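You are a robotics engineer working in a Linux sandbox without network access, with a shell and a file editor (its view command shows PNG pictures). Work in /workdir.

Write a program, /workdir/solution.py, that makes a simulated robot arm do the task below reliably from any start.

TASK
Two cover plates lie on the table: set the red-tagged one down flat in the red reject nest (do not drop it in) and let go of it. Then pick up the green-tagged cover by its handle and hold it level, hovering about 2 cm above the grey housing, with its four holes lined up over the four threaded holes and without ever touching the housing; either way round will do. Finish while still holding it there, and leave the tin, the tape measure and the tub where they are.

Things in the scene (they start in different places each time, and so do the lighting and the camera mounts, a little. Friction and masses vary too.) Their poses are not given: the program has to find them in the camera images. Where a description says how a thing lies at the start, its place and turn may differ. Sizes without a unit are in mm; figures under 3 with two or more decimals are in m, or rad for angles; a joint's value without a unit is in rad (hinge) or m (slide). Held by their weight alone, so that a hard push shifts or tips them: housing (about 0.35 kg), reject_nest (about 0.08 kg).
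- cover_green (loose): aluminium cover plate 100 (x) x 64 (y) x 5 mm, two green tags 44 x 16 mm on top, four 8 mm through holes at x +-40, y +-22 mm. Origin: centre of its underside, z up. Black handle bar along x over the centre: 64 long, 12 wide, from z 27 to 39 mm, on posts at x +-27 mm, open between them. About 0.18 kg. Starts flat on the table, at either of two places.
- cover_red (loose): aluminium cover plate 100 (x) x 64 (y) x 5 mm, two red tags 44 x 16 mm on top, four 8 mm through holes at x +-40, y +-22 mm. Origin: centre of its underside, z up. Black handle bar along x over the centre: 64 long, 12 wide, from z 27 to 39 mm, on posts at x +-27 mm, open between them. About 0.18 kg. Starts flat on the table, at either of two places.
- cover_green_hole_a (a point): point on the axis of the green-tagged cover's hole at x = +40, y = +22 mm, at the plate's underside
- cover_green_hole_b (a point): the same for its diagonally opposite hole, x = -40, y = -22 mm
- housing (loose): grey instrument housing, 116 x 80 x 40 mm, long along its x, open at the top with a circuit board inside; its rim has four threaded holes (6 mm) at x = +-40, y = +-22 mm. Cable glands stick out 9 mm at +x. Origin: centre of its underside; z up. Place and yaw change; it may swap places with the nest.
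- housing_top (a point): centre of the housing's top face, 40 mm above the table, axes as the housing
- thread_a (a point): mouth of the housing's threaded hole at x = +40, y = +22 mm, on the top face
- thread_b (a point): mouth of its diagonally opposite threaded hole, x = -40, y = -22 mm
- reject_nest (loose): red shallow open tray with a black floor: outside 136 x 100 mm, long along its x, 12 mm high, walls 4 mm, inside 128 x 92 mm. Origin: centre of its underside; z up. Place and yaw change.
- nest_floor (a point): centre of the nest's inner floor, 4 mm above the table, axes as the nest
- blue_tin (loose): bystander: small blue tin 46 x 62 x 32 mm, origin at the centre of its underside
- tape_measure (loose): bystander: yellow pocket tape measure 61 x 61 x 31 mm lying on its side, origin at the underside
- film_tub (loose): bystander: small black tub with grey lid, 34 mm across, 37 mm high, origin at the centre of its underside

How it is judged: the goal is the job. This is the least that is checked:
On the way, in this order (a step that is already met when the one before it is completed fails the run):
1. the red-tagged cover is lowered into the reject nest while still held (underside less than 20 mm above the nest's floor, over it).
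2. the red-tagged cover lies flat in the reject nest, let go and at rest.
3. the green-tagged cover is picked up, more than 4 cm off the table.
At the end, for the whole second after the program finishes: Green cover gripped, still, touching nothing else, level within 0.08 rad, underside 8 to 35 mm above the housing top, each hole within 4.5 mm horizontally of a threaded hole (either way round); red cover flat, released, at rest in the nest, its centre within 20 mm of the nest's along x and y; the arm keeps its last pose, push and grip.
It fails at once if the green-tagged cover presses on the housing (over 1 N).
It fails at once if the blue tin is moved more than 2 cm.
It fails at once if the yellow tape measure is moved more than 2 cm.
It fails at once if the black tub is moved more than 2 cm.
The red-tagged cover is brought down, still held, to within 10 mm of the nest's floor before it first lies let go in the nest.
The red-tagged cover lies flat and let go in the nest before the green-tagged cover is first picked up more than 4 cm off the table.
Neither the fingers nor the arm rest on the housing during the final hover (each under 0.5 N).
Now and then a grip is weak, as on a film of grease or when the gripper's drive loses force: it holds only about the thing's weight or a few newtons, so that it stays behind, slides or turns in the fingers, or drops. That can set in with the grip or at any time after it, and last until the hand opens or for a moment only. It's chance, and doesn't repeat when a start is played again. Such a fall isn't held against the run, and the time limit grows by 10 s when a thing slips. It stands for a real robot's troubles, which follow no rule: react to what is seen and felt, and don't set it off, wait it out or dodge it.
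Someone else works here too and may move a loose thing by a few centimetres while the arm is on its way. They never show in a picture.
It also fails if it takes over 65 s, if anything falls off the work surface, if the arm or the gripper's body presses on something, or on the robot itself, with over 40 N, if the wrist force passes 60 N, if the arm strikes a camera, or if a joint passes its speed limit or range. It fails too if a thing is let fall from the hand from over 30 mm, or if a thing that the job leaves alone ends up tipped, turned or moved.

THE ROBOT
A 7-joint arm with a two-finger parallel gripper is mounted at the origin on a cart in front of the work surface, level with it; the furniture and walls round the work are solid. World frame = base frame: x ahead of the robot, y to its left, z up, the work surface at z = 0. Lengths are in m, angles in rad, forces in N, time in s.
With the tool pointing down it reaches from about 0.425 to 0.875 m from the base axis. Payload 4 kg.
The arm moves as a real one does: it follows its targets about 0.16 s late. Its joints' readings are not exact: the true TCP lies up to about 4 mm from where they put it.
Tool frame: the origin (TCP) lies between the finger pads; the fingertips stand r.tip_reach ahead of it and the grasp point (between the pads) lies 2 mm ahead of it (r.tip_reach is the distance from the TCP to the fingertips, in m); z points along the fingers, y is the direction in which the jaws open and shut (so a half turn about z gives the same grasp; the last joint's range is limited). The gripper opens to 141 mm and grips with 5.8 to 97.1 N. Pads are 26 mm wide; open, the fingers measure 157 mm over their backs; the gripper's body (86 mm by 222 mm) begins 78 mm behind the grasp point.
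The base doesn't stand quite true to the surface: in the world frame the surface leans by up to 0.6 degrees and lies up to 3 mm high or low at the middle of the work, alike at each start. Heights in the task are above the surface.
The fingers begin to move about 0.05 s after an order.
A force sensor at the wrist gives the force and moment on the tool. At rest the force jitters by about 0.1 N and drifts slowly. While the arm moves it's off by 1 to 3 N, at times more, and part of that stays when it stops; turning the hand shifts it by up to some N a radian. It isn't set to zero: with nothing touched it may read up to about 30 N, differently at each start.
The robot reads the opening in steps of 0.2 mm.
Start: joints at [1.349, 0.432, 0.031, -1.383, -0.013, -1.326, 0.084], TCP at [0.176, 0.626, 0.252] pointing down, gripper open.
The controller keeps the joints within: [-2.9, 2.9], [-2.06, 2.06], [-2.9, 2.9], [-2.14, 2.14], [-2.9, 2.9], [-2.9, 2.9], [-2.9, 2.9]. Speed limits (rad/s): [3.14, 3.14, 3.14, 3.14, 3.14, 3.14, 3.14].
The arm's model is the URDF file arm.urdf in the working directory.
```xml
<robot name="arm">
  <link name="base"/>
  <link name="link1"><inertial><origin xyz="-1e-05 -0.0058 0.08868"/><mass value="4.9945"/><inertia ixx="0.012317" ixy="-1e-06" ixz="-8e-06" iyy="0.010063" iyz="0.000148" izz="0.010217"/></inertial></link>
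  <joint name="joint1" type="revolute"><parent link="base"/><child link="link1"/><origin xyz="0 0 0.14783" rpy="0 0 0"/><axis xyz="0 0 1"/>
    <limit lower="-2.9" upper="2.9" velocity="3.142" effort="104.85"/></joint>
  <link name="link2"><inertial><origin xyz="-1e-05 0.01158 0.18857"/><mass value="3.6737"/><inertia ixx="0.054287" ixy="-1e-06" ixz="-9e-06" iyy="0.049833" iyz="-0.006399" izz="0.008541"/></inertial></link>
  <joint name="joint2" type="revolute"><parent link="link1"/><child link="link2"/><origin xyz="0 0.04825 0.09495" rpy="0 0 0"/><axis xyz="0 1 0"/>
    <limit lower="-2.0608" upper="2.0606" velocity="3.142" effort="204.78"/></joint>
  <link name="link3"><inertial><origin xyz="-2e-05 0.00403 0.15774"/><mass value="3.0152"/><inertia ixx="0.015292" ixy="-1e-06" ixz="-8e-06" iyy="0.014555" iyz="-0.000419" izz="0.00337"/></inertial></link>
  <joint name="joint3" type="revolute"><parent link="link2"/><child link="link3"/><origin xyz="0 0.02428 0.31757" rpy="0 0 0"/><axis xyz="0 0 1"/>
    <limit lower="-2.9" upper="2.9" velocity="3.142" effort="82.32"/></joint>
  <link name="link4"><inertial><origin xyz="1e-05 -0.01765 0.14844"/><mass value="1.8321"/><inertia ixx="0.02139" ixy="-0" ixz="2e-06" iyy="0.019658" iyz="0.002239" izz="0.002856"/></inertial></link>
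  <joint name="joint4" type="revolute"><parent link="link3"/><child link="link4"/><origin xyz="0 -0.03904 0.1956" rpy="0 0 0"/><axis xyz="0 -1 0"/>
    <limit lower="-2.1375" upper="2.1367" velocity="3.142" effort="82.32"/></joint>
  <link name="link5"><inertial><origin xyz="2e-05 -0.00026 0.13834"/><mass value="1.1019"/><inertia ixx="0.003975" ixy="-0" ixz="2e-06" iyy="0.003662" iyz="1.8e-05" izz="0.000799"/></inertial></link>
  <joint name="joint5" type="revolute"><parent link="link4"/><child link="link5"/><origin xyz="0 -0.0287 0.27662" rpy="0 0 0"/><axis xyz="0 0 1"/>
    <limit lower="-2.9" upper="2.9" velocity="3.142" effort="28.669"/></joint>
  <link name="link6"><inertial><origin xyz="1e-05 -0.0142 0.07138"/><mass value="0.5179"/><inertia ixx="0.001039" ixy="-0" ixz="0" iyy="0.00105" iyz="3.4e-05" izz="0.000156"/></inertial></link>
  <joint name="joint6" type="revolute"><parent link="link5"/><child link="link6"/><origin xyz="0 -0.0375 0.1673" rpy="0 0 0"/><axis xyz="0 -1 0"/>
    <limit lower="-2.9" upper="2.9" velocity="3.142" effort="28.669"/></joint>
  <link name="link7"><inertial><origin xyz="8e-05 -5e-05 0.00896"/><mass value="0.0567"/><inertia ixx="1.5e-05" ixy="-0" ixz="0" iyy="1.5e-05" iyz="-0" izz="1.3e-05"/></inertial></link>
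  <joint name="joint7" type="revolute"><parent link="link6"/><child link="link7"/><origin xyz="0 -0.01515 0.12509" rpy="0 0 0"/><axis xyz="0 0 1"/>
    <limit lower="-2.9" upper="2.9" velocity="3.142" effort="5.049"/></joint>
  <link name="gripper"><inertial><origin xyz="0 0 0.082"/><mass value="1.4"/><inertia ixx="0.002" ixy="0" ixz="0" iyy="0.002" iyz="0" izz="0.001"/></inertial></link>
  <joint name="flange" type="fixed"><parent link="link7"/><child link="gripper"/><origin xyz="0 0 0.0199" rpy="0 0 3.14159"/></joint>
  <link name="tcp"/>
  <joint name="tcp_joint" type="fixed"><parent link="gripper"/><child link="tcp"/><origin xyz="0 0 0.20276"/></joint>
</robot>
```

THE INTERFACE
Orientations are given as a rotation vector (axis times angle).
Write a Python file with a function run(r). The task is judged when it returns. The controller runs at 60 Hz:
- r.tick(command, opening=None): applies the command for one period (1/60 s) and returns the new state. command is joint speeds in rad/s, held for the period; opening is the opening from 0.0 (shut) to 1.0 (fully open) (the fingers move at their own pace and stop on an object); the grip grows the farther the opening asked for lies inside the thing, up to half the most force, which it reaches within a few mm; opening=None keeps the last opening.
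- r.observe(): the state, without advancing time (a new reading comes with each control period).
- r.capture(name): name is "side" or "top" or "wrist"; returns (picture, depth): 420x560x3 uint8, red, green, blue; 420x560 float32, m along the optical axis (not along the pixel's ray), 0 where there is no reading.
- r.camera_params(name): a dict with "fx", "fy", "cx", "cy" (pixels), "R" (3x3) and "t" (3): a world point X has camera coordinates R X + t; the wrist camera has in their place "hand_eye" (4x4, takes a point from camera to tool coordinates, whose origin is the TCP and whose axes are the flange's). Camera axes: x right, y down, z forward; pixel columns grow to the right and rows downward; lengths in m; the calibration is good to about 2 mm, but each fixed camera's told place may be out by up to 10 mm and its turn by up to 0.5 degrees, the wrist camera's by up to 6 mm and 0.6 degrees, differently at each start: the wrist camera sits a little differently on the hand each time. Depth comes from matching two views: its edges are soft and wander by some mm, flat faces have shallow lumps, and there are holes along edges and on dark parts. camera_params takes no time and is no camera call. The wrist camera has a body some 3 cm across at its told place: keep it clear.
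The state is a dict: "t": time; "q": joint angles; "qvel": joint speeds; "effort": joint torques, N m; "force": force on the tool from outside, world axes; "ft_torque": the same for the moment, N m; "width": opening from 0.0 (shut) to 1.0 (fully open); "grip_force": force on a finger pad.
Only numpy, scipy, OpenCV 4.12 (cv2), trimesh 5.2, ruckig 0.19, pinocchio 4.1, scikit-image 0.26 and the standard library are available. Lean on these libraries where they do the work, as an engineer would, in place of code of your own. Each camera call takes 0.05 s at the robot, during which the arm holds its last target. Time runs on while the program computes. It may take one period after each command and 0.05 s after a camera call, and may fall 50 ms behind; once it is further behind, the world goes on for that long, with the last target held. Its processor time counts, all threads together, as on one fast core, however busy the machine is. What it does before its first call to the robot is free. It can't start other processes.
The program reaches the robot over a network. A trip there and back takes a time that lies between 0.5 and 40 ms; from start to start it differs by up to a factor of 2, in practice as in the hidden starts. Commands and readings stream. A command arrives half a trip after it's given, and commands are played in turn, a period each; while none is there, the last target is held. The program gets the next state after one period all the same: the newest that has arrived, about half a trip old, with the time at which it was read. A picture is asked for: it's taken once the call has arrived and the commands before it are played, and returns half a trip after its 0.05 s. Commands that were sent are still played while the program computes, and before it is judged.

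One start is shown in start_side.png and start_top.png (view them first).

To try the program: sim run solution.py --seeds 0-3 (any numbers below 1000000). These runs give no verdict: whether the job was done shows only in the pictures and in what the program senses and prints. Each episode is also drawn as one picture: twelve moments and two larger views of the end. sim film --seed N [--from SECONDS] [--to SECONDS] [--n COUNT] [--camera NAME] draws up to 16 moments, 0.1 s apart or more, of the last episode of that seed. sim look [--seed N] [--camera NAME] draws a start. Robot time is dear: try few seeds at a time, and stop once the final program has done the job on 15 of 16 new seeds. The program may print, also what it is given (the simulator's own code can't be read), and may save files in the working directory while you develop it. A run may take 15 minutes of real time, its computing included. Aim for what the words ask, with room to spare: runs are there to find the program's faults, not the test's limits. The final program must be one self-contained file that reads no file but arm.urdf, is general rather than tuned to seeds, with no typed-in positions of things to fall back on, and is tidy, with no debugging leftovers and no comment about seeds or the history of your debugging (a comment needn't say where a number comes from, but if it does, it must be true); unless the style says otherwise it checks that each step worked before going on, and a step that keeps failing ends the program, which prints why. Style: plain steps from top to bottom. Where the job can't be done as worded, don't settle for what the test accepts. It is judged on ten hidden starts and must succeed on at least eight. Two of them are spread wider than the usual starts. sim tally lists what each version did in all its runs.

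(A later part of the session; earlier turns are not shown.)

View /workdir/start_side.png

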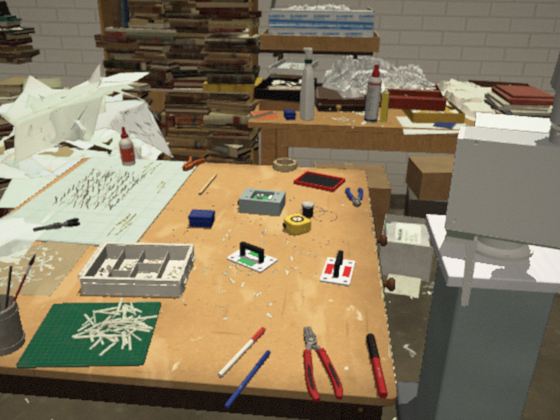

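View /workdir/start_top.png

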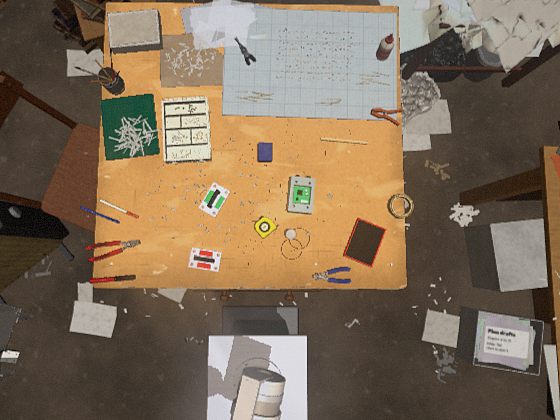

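```bash
cd /workdir; cat > solution.py <<'E'
"""Set the red-tagged cover in the reject nest, then hover the green one over the housing.

The top camera finds the things roughly. The wrist camera measures the held cover and its
target in the same picture, so that the errors of the camera mount and of the arm cancel.
The steps of the job are at the end of the file. Poses are 4x4 matrices; units are m, rad, N, s.
"""
from dataclasses import dataclass
from itertools import product

import cv2
import numpy as np
import pinocchio as pin
from scipy.ndimage import map_coordinates
from scipy.optimize import least_squares
from scipy.spatial import cKDTree
from scipy.spatial.transform import Rotation

cv2.setNumThreads(1)

PERIOD = 1 / 60
LAG = 0.16                # the arm follows its targets this late
MAX_JOINT_SPEED = 1.6
REACH = (0.43, 0.84)      # distances from the base axis used for carrying
FULL_OPENING = 0.141
OPEN, SHUT = 0.42, 0.0
FIRM_GRIP = 25.0          # least pad force of a sound grip
BUMP_FORCE = 12.0
TOUCH_FORCE = 3.5

HANDLE_WIDTH = 0.012
HOUSING_HEIGHT = 0.040
NEST_FLOOR = 0.004
GRASP_HEIGHT = 0.033      # TCP above a cover's underside: to grip it,
APPROACH_HEIGHT = 0.075   # for the close look at it,
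LOOK_HEIGHT = 0.160       # and for the wide look
CARRY_HEIGHT = 0.075      # a carried cover's underside above the table
HOVER_GAP = 0.020
LEVEL = 0.05              # greatest tilt that counts as level
TRIES = 4

POINT_DOWN = np.diag([1.0, -1.0, -1.0, 1.0])


class Setback(Exception):
    """A step did not work; the message says why."""


# ---------------------------------------------------------------- geometry

def pose(x=0.0, y=0.0, z=0.0, yaw=0.0, pitch=0.0, roll=0.0):
    return pin.SE3(pin.rpy.rpyToMatrix(roll, pitch, yaw), np.array([x, y, z])).homogeneous


def transform(T, points):
    return points @ T[:3, :3].T + T[:3, 3]


def relative(frame, T):
    return np.linalg.inv(frame) @ T


def wrap(angle, period=2 * np.pi):
    return (angle + period / 2) % period - period / 2


def yaw_of(T):
    return np.arctan2(T[1, 0], T[0, 0])


def bearing_of(T):
    return np.arctan2(T[1, 3], T[0, 3])


def tilt_of(T):
    return np.arccos(np.clip(T[2, 2], -1, 1))


def levelled(T, z=None):
    return pose(T[0, 3], T[1, 3], T[2, 3] if z is None else z, yaw_of(T))


def hand_above(T, height):
    return T @ pose(z=height) @ POINT_DOWN


def polar(hand):
    """A hand pose as radius, bearing, height, yaw from the bearing, pitch and roll."""
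    yaw, pitch, roll = Rotation.from_matrix((hand @ POINT_DOWN)[:3, :3]).as_euler("ZYX")
    bearing = bearing_of(hand)
    return np.array([np.hypot(*hand[:2, 3]), bearing, hand[2, 3], wrap(yaw - bearing), pitch, roll])


def sweep(start, goal, count, bow=(0.0, 0.0)):
    """Minimum-jerk path round the base between polar poses, as rows of pose() arguments.

    bow bends it outwards by a half wave and a full wave of the given sizes.
    """
    u = np.linspace(0, 1, count + 1)
    u = u ** 3 * (10 - 15 * u + 6 * u ** 2)
    radius, bearing, z, yaw, pitch, roll = (start + np.outer(u, goal - start)).T
    radius = radius + bow[0] * np.sin(np.pi * u) + bow[1] * np.sin(2 * np.pi * u)
    return np.c_[radius * np.cos(bearing), radius * np.sin(bearing), z, bearing + yaw, pitch, roll]


def length_of(path):
    return np.linalg.norm(np.diff(path[:, :3], axis=0), axis=1).sum()


# ---------------------------------------------------------------- the arm

class Arm:
    """Smooth tool motion that watches the wrist force and the grip."""

    def __init__(self, robot):
        self.model = pin.buildModelFromUrdf("arm.urdf")
        self.data = self.model.createData()
        self.frame = self.model.getFrameId("tcp")
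        self.robot = robot
        self.state = robot.observe()
        self.target = np.array(self.state["q"])
        self.sag = np.eye(4)      # the commanded tool pose, seen from the measured one at rest
        self.carrying = False
        self.home = self.hand()

    def forward(self, q):
        pin.framesForwardKinematics(self.model, self.data, q)
        return self.data.oMf[self.frame].homogeneous.copy()

    def inverse(self, goal, q):
        """Joint angles near q for a tool pose. Joint 3 stays put, which keeps the elbow up."""
        for _ in range(20):
            now = self.forward(q)
            error = np.concatenate([goal[:3, 3] - now[:3, 3], pin.log3(goal[:3, :3] @ now[:3, :3].T)])
            if np.linalg.norm(error) < 1e-5:
                break
            J = pin.computeFrameJacobian(self.model, self.data, q, self.frame, pin.LOCAL_WORLD_ALIGNED)
            J[:, 2] = 0
            q = np.clip(q + J.T @ np.linalg.solve(J @ J.T + 1e-5 * np.eye(6), error),
                        self.model.lowerPositionLimit + 0.015, self.model.upperPositionLimit - 0.015)
        if np.linalg.norm(error) > 0.005:
            raise Setback(f"the point {goal[:3, 3].round(3)} is out of reach")
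        return q

    def hand(self):
        return self.forward(self.state["q"])

    def has_handle(self):
        return abs(self.state["width"] * FULL_OPENING - HANDLE_WIDTH) < 0.003

    def tick(self, q, opening=None):
        speeds = np.clip((q - self.target) / PERIOD, -1.25 * MAX_JOINT_SPEED, 1.25 * MAX_JOINT_SPEED)
        self.target = self.target + speeds * PERIOD
        self.state = self.robot.tick(speeds, opening)

    def wait(self, seconds, opening=None):
        for _ in range(round(seconds / PERIOD)):
            self.tick(self.target, opening)

    def settle(self):
        self.wait(2 * LAG)
        deadline = self.state["t"] + 0.8
        while np.abs(self.state["qvel"]).max() > 0.008 and self.state["t"] < deadline:
            self.tick(self.target)
        self.sag = relative(self.hand(), self.forward(self.target))

    def grip_trouble(self):
        if self.carrying and not self.has_handle():
            return "the cover has left the fingers"
        if self.carrying and self.state["grip_force"] < FIRM_GRIP:
            return "the grip has gone weak"
        return None

    def plan(self, goal, speed, bow):
        """One joint target a period, at the given mean tool speed if the joints allow it."""
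        start, end = polar(self.forward(self.target)), polar(goal @ self.sag)
        count = int((0.45 + length_of(sweep(start, end, 30, bow)) / speed) / PERIOD)
        count = max(count, int(2 * abs(end[3] - start[3]) / MAX_JOINT_SPEED / PERIOD))
        for _ in range(3):
            targets = [self.target]
            for row in sweep(start, end, count, bow)[1:]:
                targets.append(self.inverse(pose(*row), targets[-1]))
            haste = np.abs(np.diff(targets, axis=0)).max() / PERIOD / MAX_JOINT_SPEED
            if haste <= 1:
                return np.array(targets)
            count = int(count * haste) + 2
        raise Setback("there is no smooth way to the next pose")

    def move(self, goal, speed=0.35, bow=(0.0, 0.0), guarded=False):
        """Move the tool and come to rest. Brakes along the path if something goes wrong."""
        targets = self.plan(goal, speed, bow)
        unloaded = self.state["force"]
        index, rate, trouble = 0.0, 1.0, None
        while index < len(targets) - 1 and rate > 0:
            index = min(index + rate, len(targets) - 1)
            before, after = targets[int(index)], targets[int(np.ceil(index))]
            self.tick(before + index % 1 * (after - before))
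            if guarded and np.linalg.norm(self.state["force"] - unloaded) > BUMP_FORCE:
                for q in targets[int(index)::-1]:
                    self.tick(q)
                self.settle()
                raise Setback("the hand bumped into something")
            trouble = trouble or self.grip_trouble()
            if trouble:
                rate -= PERIOD / 0.3
        self.settle()
        trouble = trouble or self.grip_trouble()
        if trouble:
            raise Setback(trouble)

    def lower_until_touch(self, travel, speed=0.012):
        """Creep down until the wrist feels support, and say whether it did."""
        start, forces, targets = self.forward(self.target), [], []
        lag = round(LAG / PERIOD)
        for sunk in np.arange(0, travel, speed * PERIOD):
            self.tick(self.inverse(pose(z=-sunk) @ start, self.target))
            forces.append(self.state["force"][2])
            targets.append(self.target)
            if len(forces) > lag and np.mean(forces[-3:]) - np.median(forces) > TOUCH_FORCE:
                for q in targets[:-lag:-2]:
                    self.tick(q)
                self.wait(LAG)
                return True
        return False

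    def close_fingers(self):
        deadline = self.state["t"] + 1.2
        while self.state["grip_force"] < FIRM_GRIP and self.state["t"] < deadline:
            self.tick(self.target, SHUT)
        self.wait(0.2, SHUT)

    def open_fingers(self):
        self.carrying = False
        self.tick(self.target, OPEN)
        deadline = self.state["t"] + 1.5
        while self.state["width"] < OPEN - 0.03:
            if self.state["t"] > deadline:
                raise Setback("the fingers do not open")
            self.tick(self.target)


# ---------------------------------------------------------------- vision

@dataclass
class Shape:
    """How a thing looks from above, in mm. A rectangle is (x, y, length, width)."""
    patches: list     # (colour, height, rectangles), for finding it
    outline: tuple    # (contrast, bottom, top, rectangles): blocks whose edges are fitted
    face: tuple       # (height, rectangles): the flat face whose depth is fitted


def cover_shape(colour):
    tags = [(0, 20, 44, 16), (0, -20, 44, 16)]
    return Shape(patches=[(colour, 5, tags), ("dark", 39, [(0, 0, 60, 10)]),
                          ("pale", 5, [(42, 0, 14, 60), (-42, 0, 14, 60)])],
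                 outline=(colour, 5, 5, tags),
                 face=(5, [(0, 21, 60, 10), (0, -21, 60, 10), (42, 0, 6, 24), (-42, 0, 6, 24)]))


RED, GREEN, NEST, HOUSING = "red cover", "green cover", "nest", "housing"
SHAPES = {
    RED: cover_shape("red"),
    GREEN: cover_shape("green"),
    NEST: Shape(patches=[("dark", 4, [(0, 0, 120, 84)]),
                         ("red", 12, [(66, 0, 4, 100), (-66, 0, 4, 100), (0, 48, 136, 4), (0, -48, 136, 4)])],
                outline=("red", 0, 12, [(0, 0, 136, 100)]),
                face=(4, [(0, 0, 108, 72)])),
    HOUSING: Shape(patches=[("pale", 40, [(46, 0, 22, 78), (-46, 0, 22, 78), (0, 34, 114, 10), (0, -34, 114, 10)]),
                            ("green", 26, [(0, 0, 54, 48)])],
                   outline=("grey", 0, 40, [(0, 0, 116, 80)]),
                   face=(40, [(45, 0, 12, 24), (-45, 0, 12, 24)])),
}
# Weights of red, green and blue that make an outline's inside stand out, in light and in shadow.
CONTRASTS = {"red": (1, -2, 1), "green": (-1, 2, -1), "grey": (-1.5, 0, 1.5)}
# Which arguments of pose() a fit may change.
SLIDING, STANDING, FREE = [0, 1, 3], [0, 1, 2, 3], [0, 1, 2, 3, 4, 5]


def inside(x, y, rectangles):
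    return np.any([(abs(x - cx) <= length / 2) & (abs(y - cy) <= width / 2)
                   for cx, cy, length, width in rectangles], axis=0)


def face_points(shape):
    height, rectangles = shape.face
    x, y = np.mgrid[-60:61:3, -42:43:3]
    on_face = inside(x, y, rectangles)
    return np.c_[x[on_face], y[on_face], np.full(on_face.sum(), height)] / 1000


def silhouette(shape, eye):
    """Points along a shape's outline as seen from eye, and their outward normals."""
    _, bottom, top, rectangles = shape.outline
    points, normals = [], []
    for rectangle, axis, sign in product(rectangles, (0, 1), (-1, 1)):
        half = np.array(rectangle[2:]) / 2
        normal, along = sign * np.eye(3)[axis], np.eye(3)[1 - axis]
        middle = np.array([*rectangle[:2], 0]) + normal * half[axis]
        middle[2] = bottom if (1000 * eye - middle) @ normal > 0 else top
        for distance in np.arange(2 - half[1 - axis], half[1 - axis] - 1, 2):
            points.append((middle + distance * along) / 1000)
            normals.append(normal)
    return np.array(points), np.array(normals)


def sample(image, pixels, order=1):
    return map_coordinates(image, [pixels[..., 1], pixels[..., 0]], order=order, cval=np.nan)


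class View:
    """One colour and depth picture, placed in the world."""

    def __init__(self, arm, camera):
        picture, depth = arm.robot.capture(camera)
        arm.state = arm.robot.observe()
        params = arm.robot.camera_params(camera)
        self.hand = arm.hand()
        if camera == "wrist":
            self.camera = self.hand @ params["hand_eye"]
        else:
            self.camera = pin.SE3(np.array(params["R"]), np.array(params["t"])).inverse().homogeneous
        self.lens = np.array([[params["fx"], 0, params["cx"]], [0, params["fy"], params["cy"]], [0, 0, 1]])
        self.projection = self.lens @ np.linalg.inv(self.camera)[:3]
        self.picture = picture.astype(np.float32)
        self.depth = np.where(depth > 0, depth, np.nan)
        self.nearest = cv2.erode(np.nan_to_num(self.depth, nan=9.0), np.ones((5, 5), np.uint8))

    def project(self, points):
        rays = transform(self.projection, points)
        return rays[..., :2] / rays[..., 2:]

    def unproject(self, pixels, depth):
        rays = np.insert(pixels, 2, 1, axis=-1) @ np.linalg.inv(self.lens).T
        return transform(self.camera, rays * sample(depth, pixels, order=0)[..., None])

    def cloud(self, depth):
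        rows, columns = np.indices(depth.shape)
        return self.unproject(np.dstack([columns, rows]), depth)

    def search(self, name, centre, span, step=0.003):
        """Match a thing's colour patches within span of centre; returns (score 0..1, pose)."""
        hue, saturation, value = cv2.split(cv2.cvtColor(self.picture / 255, cv2.COLOR_RGB2HSV))
        colours = {"red": ((hue < 14) | (hue > 335)) & (saturation > 0.45) & (value > 0.2),
                   "green": (hue > 85) & (hue < 170) & (saturation > 0.25) & (value > 0.2),
                   "dark": value < 0.4,
                   "pale": (saturation < 0.3) & (value > 0.25)}
        patches, cells = SHAPES[name].patches, int(2 * span / step)
        left, low = centre[0] - span, centre[1] - span
        plans = []
        for colour, height, _ in patches:
            plane = np.array([[step, 0, left], [0, step, low], [0, 0, centre[2] + height / 1000], [0, 0, 1]])
            plans.append(cv2.warpPerspective(colours[colour].astype(np.float32), self.projection @ plane,
                                             (cells, cells), flags=cv2.INTER_LINEAR | cv2.WARP_INVERSE_MAP))
        radius = int(0.087 / step)
        y, x = np.mgrid[-radius:radius + 1, -radius:radius + 1] * step * 1000
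        matches = []
        for yaw in np.linspace(0, np.pi, 30, endpoint=False):
            cos, sin, scores = np.cos(yaw), np.sin(yaw), 1
            for plan, (_, _, rectangles) in zip(plans, patches):
                kernel = inside(x * cos + y * sin, y * cos - x * sin, rectangles).astype(np.float32)
                scores = scores * cv2.filter2D(plan, -1, kernel / kernel.sum(), borderType=cv2.BORDER_CONSTANT)
            _, score, _, (column, row) = cv2.minMaxLoc(scores)
            matches.append((score, left + column * step, low + row * step, centre[2], yaw))
        score, *place = max(matches)
        return max(score, 0) ** (1 / len(patches)), pose(*place)

    def fit(self, name, T, freedoms):
        """Refine a rough pose on the thing's edges and depth; None if they do not bear it out."""
        shape = SHAPES[name]
        contrast = self.picture @ np.float32(CONTRASTS[shape.outline[0]])
        face = face_points(shape)

        for search_pixels, depth_slack in ((14, 0.025), (8, 0.012), (4, 0.006), (2.5, 0.004)):
            into_thing = np.linalg.inv(T)
            points, normals = silhouette(shape, transform(into_thing, self.camera[:3, 3]))
            pixels = self.project(transform(T, points))
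            outward = self.project(transform(T, points + 0.001 * normals)) - pixels
            outward /= np.linalg.norm(outward, axis=1, keepdims=True)

            # An edge is the steepest fall of contrast along its normal, unless something higher hides it.
            offsets = np.arange(-search_pixels, search_pixels + 0.1, 0.25)
            probes = pixels[:, None] + offsets[:, None] * outward[:, None]
            falls = np.nan_to_num(sample(contrast, probes - outward[:, None])
                                  - sample(contrast, probes + outward[:, None]))
            edges = pixels + offsets[falls.argmax(axis=1), None] * outward
            heights = transform(into_thing, self.unproject(np.stack([pixels, edges]), self.nearest))[..., 2]
            visible, clear = heights < shape.outline[2] / 1000 + 0.006 + depth_slack
            found = clear & (falls.max(axis=1) > 25)

            surface = self.unproject(self.project(transform(T, face)), self.depth)
            surface = surface[abs(transform(into_thing, surface)[:, 2] - face[0, 2]) < depth_slack]
            if found.sum() < 12 or (freedoms != SLIDING and len(surface) < 20):
                return None

            def moved(values):
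                return T @ pose(*(values @ np.eye(6)[freedoms]))

            def edge_misses(trial):
                return np.sum((self.project(transform(trial, points)) - edges) * outward, axis=1)

            def misses(values):
                trial = moved(values)
                depth_misses = (surface - trial[:3, 3]) @ trial[:3, 2] - face[0, 2]
                return np.concatenate([edge_misses(trial)[found], 1000 * depth_misses])

            T = moved(least_squares(misses, np.zeros(len(freedoms)), loss="cauchy", f_scale=search_pixels / 4,
                                    x_scale=np.repeat([0.01, 0.2], 3)[freedoms], ftol=1e-4, max_nfev=20).x)

        matched = visible & found & (abs(edge_misses(T)) < 1.5)
        for facing in (normals[:, 0] != 0, normals[:, 1] != 0):
            if matched[facing].sum() < max(6, 0.4 * visible[facing].sum()):
                return None
        return T


class Scene:
    """What is known of the table: the last seen poses, and points on whatever else stands there."""

    def __init__(self, arm):
        self.arm = arm
        self.poses = {}
        self.clutter = np.empty((0, 2))
        self.in_hand = None       # the held cover in the tool frame, as it was gripped

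    def remember(self, name, T):
        """Store a pose, the way round that suits the wrist and, near a tie, the way it was before."""
        before = self.poses.get(name)
        lean = 0 if before is None else np.clip(wrap(yaw_of(before) - bearing_of(before)), -0.4, 0.4)
        if abs(wrap(yaw_of(T) - bearing_of(T) - lean)) > np.pi / 2:
            T = T @ pose(yaw=np.pi)
        self.poses[name] = T
        return T

    def survey(self, names):
        """Find things, and the clutter between them, with the top camera."""
        view = View(self.arm, "top")
        cloud = view.cloud(view.depth)
        radius = np.hypot(cloud[..., 0], cloud[..., 1])
        in_reach = (radius > REACH[0] - 0.1) & (radius < REACH[1] + 0.1)
        table = np.median(cloud[in_reach & (abs(cloud[..., 2]) < 0.04), 2])
        for name in names:
            score, T = view.search(name, (np.mean(REACH), 0.0, table), span=0.55, step=0.0035)
            if score < 0.5:
                raise Setback(f"the top camera does not show the {name}")
            self.remember(name, levelled(T, z=0.0))
        tall = in_reach & (cloud[..., 2] > table + 0.018) & (cloud[..., 2] < table + 0.15)
        self.clutter = cloud[cv2.medianBlur(tall.astype(np.uint8), 3) > 0, :2]
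        for T in self.poses.values():
            self.clutter = self.clutter[np.linalg.norm(self.clutter - T[:2, 3], axis=1) > 0.05]

    def locate(self, view, name):
        """Find a thing in a wrist picture, near its last place. A fallen cover may lie on something."""
        is_cover = name in (RED, GREEN)
        x, y, z = self.poses[name][:3, 3]
        for height in (z, 0.02, HOUSING_HEIGHT) if is_cover else (z,):
            score, rough = view.search(name, (x, y, height), span=0.18)
            T = view.fit(name, rough, FREE if is_cover else STANDING) if score > 0.45 else None
            if T is not None:
                return self.remember(name, T)
        raise Setback(f"the wrist camera does not show the {name}")

    def held(self, view, cover):
        """The held cover's pose in the tool frame, provided that it has not slipped."""
        T = view.fit(cover, view.hand @ self.in_hand, FREE)
        if T is None:
            raise Setback(f"the {cover} is not where it was gripped")
        slip = relative(view.hand @ self.in_hand, T)
        if np.linalg.norm(slip[:3, 3]) > 0.003 or tilt_of(slip) > LEVEL:
            raise Setback(f"the {cover} has slipped in the fingers")
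        return relative(view.hand, T)

    def route(self, cover, goals):
        """Of the given hand poses, the goal and the bow that carry the cover least over other things."""
        outlines = [transform(T, silhouette(SHAPES[name], np.zeros(3))[0])[:, :2]
                    for name, T in self.poses.items() if name != cover]
        things = cKDTree(np.vstack([self.clutter, *outlines]))
        start, routes = polar(self.arm.hand()), []
        for goal in goals:
            end = polar(goal)
            for bow in product(np.arange(-4, 8) * 0.03, np.arange(-2, 3) * 0.03):
                path = sweep(start, end, 30, bow)
                radius = np.hypot(path[:, 0], path[:, 1])
                overreach = abs(radius - np.clip(radius, *REACH)).sum()
                overlap = np.clip(1 - things.query(path[:, :2], distance_upper_bound=0.07)[0] / 0.07, 0, 1)
                routes.append((100 * overreach + 4 * overlap.mean() + overlap[-1] + length_of(path), goal, bow))
        return min(routes, key=lambda route: route[0])[1:]


# ---------------------------------------------------------------- steps

def find_cover(arm, scene, cover):
    """Look down on the cover's last place; if it is not there, clear the top camera's view and look again."""
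    arm.move(hand_above(levelled(scene.poses[cover], z=0.0), LOOK_HEIGHT))
    try:
        return scene.locate(View(arm, "wrist"), cover)
    except Setback:
        arm.move(arm.home)
        scene.survey([cover])
        arm.move(hand_above(scene.poses[cover], LOOK_HEIGHT))
        return scene.locate(View(arm, "wrist"), cover)


def pick_up(arm, scene, cover):
    """Grip the cover by its handle, note how it sits in the hand, and lift it."""
    arm.open_fingers()
    T = find_cover(arm, scene, cover)
    for _ in range(TRIES):
        aimed_at = T if tilt_of(T) > LEVEL else levelled(T)
        arm.move(hand_above(aimed_at, APPROACH_HEIGHT))
        T = scene.locate(View(arm, "wrist"), cover)
        change = relative(aimed_at, T)
        if np.linalg.norm(change[:2, 3]) < 0.008 and abs(yaw_of(change)) < 0.1:
            break
    else:
        raise Setback(f"the {cover} does not stay put")

    arm.move(hand_above(T if tilt_of(T) > LEVEL else levelled(T), GRASP_HEIGHT), speed=0.08, guarded=True)
    if View(arm, "wrist").fit(cover, T, FREE) is None:
        raise Setback(f"the {cover} is no longer between the fingers")
    arm.close_fingers()
    if not arm.has_handle() or arm.state["grip_force"] < FIRM_GRIP:
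        raise Setback(f"the fingers have no firm hold on the {cover}'s handle")
    view = View(arm, "wrist")
    T = view.fit(cover, T, FREE)
    if T is None:
        raise Setback(f"the {cover} is not seen in the fingers")
    scene.poses[cover] = T
    scene.in_hand = relative(view.hand, T)

    arm.carrying = True
    lifted = levelled(arm.hand(), z=max(T[2, 3], 0.0) + CARRY_HEIGHT)
    arm.move(hand_above(lifted, GRASP_HEIGHT), speed=0.2)
    scene.held(View(arm, "wrist"), cover)


def hand_to_hold(in_hand, T):
    """The upright hand pose that puts the held cover at the place and yaw of T."""
    return levelled(T) @ np.linalg.inv(levelled(POINT_DOWN @ in_hand)) @ POINT_DOWN


def carry(arm, scene, cover, places):
    """Carry the cover to whichever of the places has the clearest way."""
    goal, bow = scene.route(cover, [hand_to_hold(scene.in_hand, T) for T in places])
    arm.move(goal, speed=0.3, bow=bow)


def hole_error(cover_pose, target_pose):
    """The largest horizontal distance between the cover's holes and the same points of the target."""
    holes = np.array(list(product((-0.040, 0.040), (-0.022, 0.022), (0.0,))))
    return np.linalg.norm((transform(cover_pose, holes) - transform(target_pose, holes))[:, :2], axis=1).max()


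def line_up(arm, scene, cover, target, height, tolerance):
    """Bring the held cover's underside to a height over the target's origin, lined up with it."""
    for _ in range(TRIES):
        # From beside the target, the camera sees all of it.
        carry(arm, scene, cover, [scene.poses[target] @ pose(x, y, CARRY_HEIGHT)
                                  for x, y in product((0.0, -0.03, -0.06), (-0.12, 0.12))])
        view = View(arm, "wrist")
        in_hand = scene.held(view, cover)
        T = scene.locate(view, target)
        arm.move(hand_to_hold(in_hand, T @ pose(z=CARRY_HEIGHT)), speed=0.25)

        # From above, its edges show round the cover. If they are gone, it has been moved.
        for _ in range(6):
            view = View(arm, "wrist")
            in_hand = scene.held(view, cover)
            T = view.fit(target, T, SLIDING)
            if T is None:
                break
            scene.poses[target] = T
            held = view.hand @ in_hand
            if hole_error(held, T) < tolerance and abs(held[2, 3] - T[2, 3] - height) < 0.003:
                return held
            arm.move(hand_to_hold(in_hand, T @ pose(z=height)), speed=0.12, guarded=True)
    raise Setback(f"the {cover} does not line up with the {target}")


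def set_down(arm, gap):
    """Lower the held cover through a gap of known size until it is supported, and let go."""
    arm.carrying = False
    supported = arm.lower_until_touch(gap + 0.010)
    if not arm.has_handle():
        raise Setback("the cover left the fingers before it was down")
    if not supported:
        arm.carrying = True
        raise Setback("no support was felt under the cover")
    arm.open_fingers()


def withdraw(arm):
    arm.move(hand_above(levelled(arm.hand(), z=0.0), LOOK_HEIGHT))


def recover(arm, scene, cover):
    """Get ready for a fresh grip: a cover that is still held goes back to where it was taken from."""
    if arm.carrying and arm.has_handle():
        arm.carrying = False
        gripped_at = scene.poses[cover] @ np.linalg.inv(scene.in_hand)
        height = max(scene.poses[cover][2, 3], 0.0) + CARRY_HEIGHT
        if np.linalg.norm((arm.hand() - gripped_at)[:2, 3]) > 0.01:
            arm.move(hand_above(levelled(arm.hand(), z=height), GRASP_HEIGHT), speed=0.15)
            carry(arm, scene, cover, [levelled(scene.poses[cover], z=height)])
        if arm.has_handle():
            arm.move(pose(z=0.018) @ gripped_at, speed=0.15)
            arm.lower_until_touch(0.022)
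    else:
        scene.poses[cover] = levelled(arm.hand(), z=0.0) if arm.state["width"] < OPEN / 2 else scene.poses[cover]
    arm.open_fingers()
    withdraw(arm)


def reject_red_cover(arm, scene):
    gap = 0.015
    pick_up(arm, scene, RED)
    line_up(arm, scene, RED, NEST, NEST_FLOOR + gap, tolerance=0.005)
    set_down(arm, gap)
    withdraw(arm)

    view = View(arm, "wrist")
    scene.poses[RED] = scene.poses[NEST] @ pose(z=NEST_FLOOR)
    lying = relative(scene.locate(view, NEST), scene.locate(view, RED))
    if abs(lying[:2, 3]).max() > 0.015 or abs(lying[2, 3] - NEST_FLOOR) > 0.004 or tilt_of(lying) > LEVEL:
        raise Setback("the red cover does not lie flat in the nest")
    print(f"The red cover lies in the nest, {1000 * np.hypot(*lying[:2, 3]):.1f} mm from its centre.")


def hover_green_cover(arm, scene):
    pick_up(arm, scene, GREEN)
    held = line_up(arm, scene, GREEN, HOUSING, HOUSING_HEIGHT + HOVER_GAP, tolerance=0.0012)
    if tilt_of(held) > LEVEL:
        raise Setback("the green cover does not hang level")
    housing = scene.poses[HOUSING]
    print(f"The green cover hovers {1000 * (held[2, 3] - housing[2, 3] - HOUSING_HEIGHT):.1f} mm over the housing, "
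          f"holes within {1000 * hole_error(held, housing):.1f} mm, tilt {tilt_of(held):.3f} rad.")


def keep_trying(step, arm, scene, cover):
    for tries_left in reversed(range(TRIES)):
        try:
            return step(arm, scene)
        except Setback as setback:
            print(f"At {arm.state['t']:.1f} s: {setback}.")
            recover(arm, scene, cover)
            if not tries_left:
                raise


def run(r):
    arm = Arm(r)
    scene = Scene(arm)
    try:
        scene.survey([RED, GREEN, NEST, HOUSING])
        keep_trying(reject_red_cover, arm, scene, RED)
        keep_trying(hover_green_cover, arm, scene, GREEN)
    except Setback as setback:
        print(f"Giving up: {setback}.")
E
cat > dev/off.py <<'E'
import sys;sys.path.insert(0,'/workdir')
import pickle,glob,time
from solution import *
np.set_printoptions(precision=4,suppress=True,linewidth=200)
def mk(x):
    class R:
        capture=lambda s,n:(x[0],x[1]); observe=lambda s:{}; camera_params=lambda s,n:x[2]
    class A:
        robot=R(); hand=lambda s:x[3]
    return View(A(),'wrist' if 'hand_eye' in x[2] else 'top')
def six(T): return None if T is None else np.r_[(T[:3,3]*1000).round(1),Rotation.from_matrix(T[:3,:3]).as_euler('ZYX').round(3)]
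if __name__=='__main__':
    rec,log=pickle.load(open(glob.glob('dev/r_*.pkl')[0],'rb'))
    v=mk(rec['top']);P={}
    for n in SHAPES:
        t=time.process_time();s,P[n]=v.search(n,(.635,0,0),.55,.0035);print(n,s,six(P[n]),time.process_time()-t)
    for k,n,f in[('red1',RED,FREE),('red2',RED,FREE),('red3',RED,FREE),('red4',RED,FREE),('green1',GREEN,FREE),('green2',GREEN,FREE),('green3',GREEN,FREE),('green4',GREEN,FREE),('nest1',NEST,STANDING),('done',NEST,STANDING),('housing1',HOUSING,STANDING)]:
        t=time.process_time();v=mk(rec[k]);s,T=v.search(n,P[n][:3,3],.18);t1=time.process_time();P[n]=v.fit(n,T,f);print(k,round(s,2),six(P[n]),t1-t,time.process_time()-t1)
    for c,g,ks in((RED,'red4','red4 red5 nest1 nest2 nest3'),(GREEN,'green4','green4 green5 housing1 housing2 housing3')):
        ih=relative(rec[g][3],P[c])
        for k in ks.split():
            v=mk(rec[k]);print(k,six(POINT_DOWN@relative(v.hand,v.fit(c,v.hand@ih,FREE))), six(v.fit(k[:-1],P[k[:-1]],SLIDING)) if k[0] in 'nh' else '')
    o=[]
    for k,n,z in(('green2',GREEN,5),('green4',GREEN,5),('red2',RED,5),('housing1',HOUSING,40)):
        v=mk(rec[k]);T=v.fit(n,P[n],FREE if z==5 else STANDING);s=.00015
        H=v.projection@T@np.array([[0,-s,.07],[-s,0,.045],[0,0,z/1000],[0,0,1]])
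        im=cv2.warpPerspective(rec[k][0][...,::-1],H,(600,933),flags=cv2.INTER_LINEAR|cv2.WARP_INVERSE_MAP)
        px=lambda x,y:(round((45-y)/.15),round((70-x)/.15))
        for x,y,l,w in SHAPES[n].outline[3]+([(0,0,100,64)] if z==5 else []): cv2.rectangle(im,px(x-l/2,y-w/2),px(x+l/2,y+w/2),(255,0,255),1)
        for x,y in product((-40,40),(-22,22)): cv2.circle(im,px(x,y),27,(255,0,255),1)
        o.append(im)
    cv2.imwrite('dev/m.png',np.hstack(o))
E
python dev/off.py
```

View /workdir/dev/m.png

```text
red cover 0.8329169312310756 [473.5   297.      0.      1.885   0.      0.   ] 0.5464908639999999
green cover 0.8588447464944471 [620.5   143.      0.      0.314   0.      0.   ] 0.5130445829999999
nest 0.8565650082050107 [ 652.    -158.       0.       2.932    0.       0.   ] 0.34443040699999994
housing 0.8587539162470156 [512.     -7.5     0.      3.037   0.      0.   ] 0.34569795300000017
red1 0.89 [474.8   296.5     3.5     1.885   0.015   0.009] 0.11003113800000008 0.01742596299999999
red2 0.89 [474.4   298.2     4.2     1.886   0.01    0.005] 0.10939042499999996 0.015314585000000047
red3 0.9 [474.6   298.7     4.6     1.889   0.023   0.001] 0.1197616250000002 0.018240105999999923
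red4 0.77 [477.7   300.      4.6     1.925   0.027   0.014] 0.1138901050000003 0.013600514999999813
green1 0.91 [618.8   142.8     4.4     0.352   0.005  -0.002] 0.11637476499999977 0.018803081000000166
green2 0.9 [619.3   143.6     5.1     0.356   0.012  -0.003] 0.11912245300000013 0.02853775599999997
green3 0.91 [619.8   143.6     5.4     0.357   0.011  -0.001] 0.11992293200000015 0.02137330000000004
green4 0.75 [620.7   141.4     5.7     0.355   0.027  -0.001] 0.10964556499999967 0.015621227000000015
nest1 0.84 [ 639.    -156.4      4.3      2.968    0.       0.   ] 0.08457243300000039 0.02638536599999952
done 0.6 [ 644.6   -158.       9.9      2.969    0.       0.   ] 0.07789975199999954 0.02391788100000003
housing1 0.86 [505.     -3.7     2.8     3.016   0.      0.   ] 0.08069036499999971 0.01851353700000047
red4 [  1.1    -1.9   -30.      0.005   0.025   0.016] 
red5 [  1.2    -2.    -29.9    -0.001   0.024   0.004] 
nest1 [  1.1    -2.1   -29.9     0.004   0.024   0.011] [ 637.3   -155.5      9.9      2.969    0.       0.   ]
nest2 [  1.     -2.2   -29.9     0.004   0.027   0.013] [ 645.4  -156.3     9.9     2.97    0.      0.  ]
nest3 [  1.1    -2.2   -29.9     0.007   0.019   0.004] [ 646.   -156.5     9.9     2.97    0.      0.  ]
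green4 [  0.8    -2.4   -29.3     0.004   0.03    0.001] 
green5 [  0.8    -2.4   -29.3     0.004   0.024   0.003] 
housing1 [  0.8    -2.4   -29.3     0.005   0.026  -0.004] [505.     -3.7     2.8     3.016   0.      0.   ]
housing2 [  0.8    -2.4   -29.4     0.006   0.021   0.001] [504.8    -4.8     2.8     3.015   0.      0.   ]
housing3 [  0.7    -2.3   -29.3     0.006   0.029   0.008] [505.     -3.7     2.8     3.016   0.      0.   ]
```

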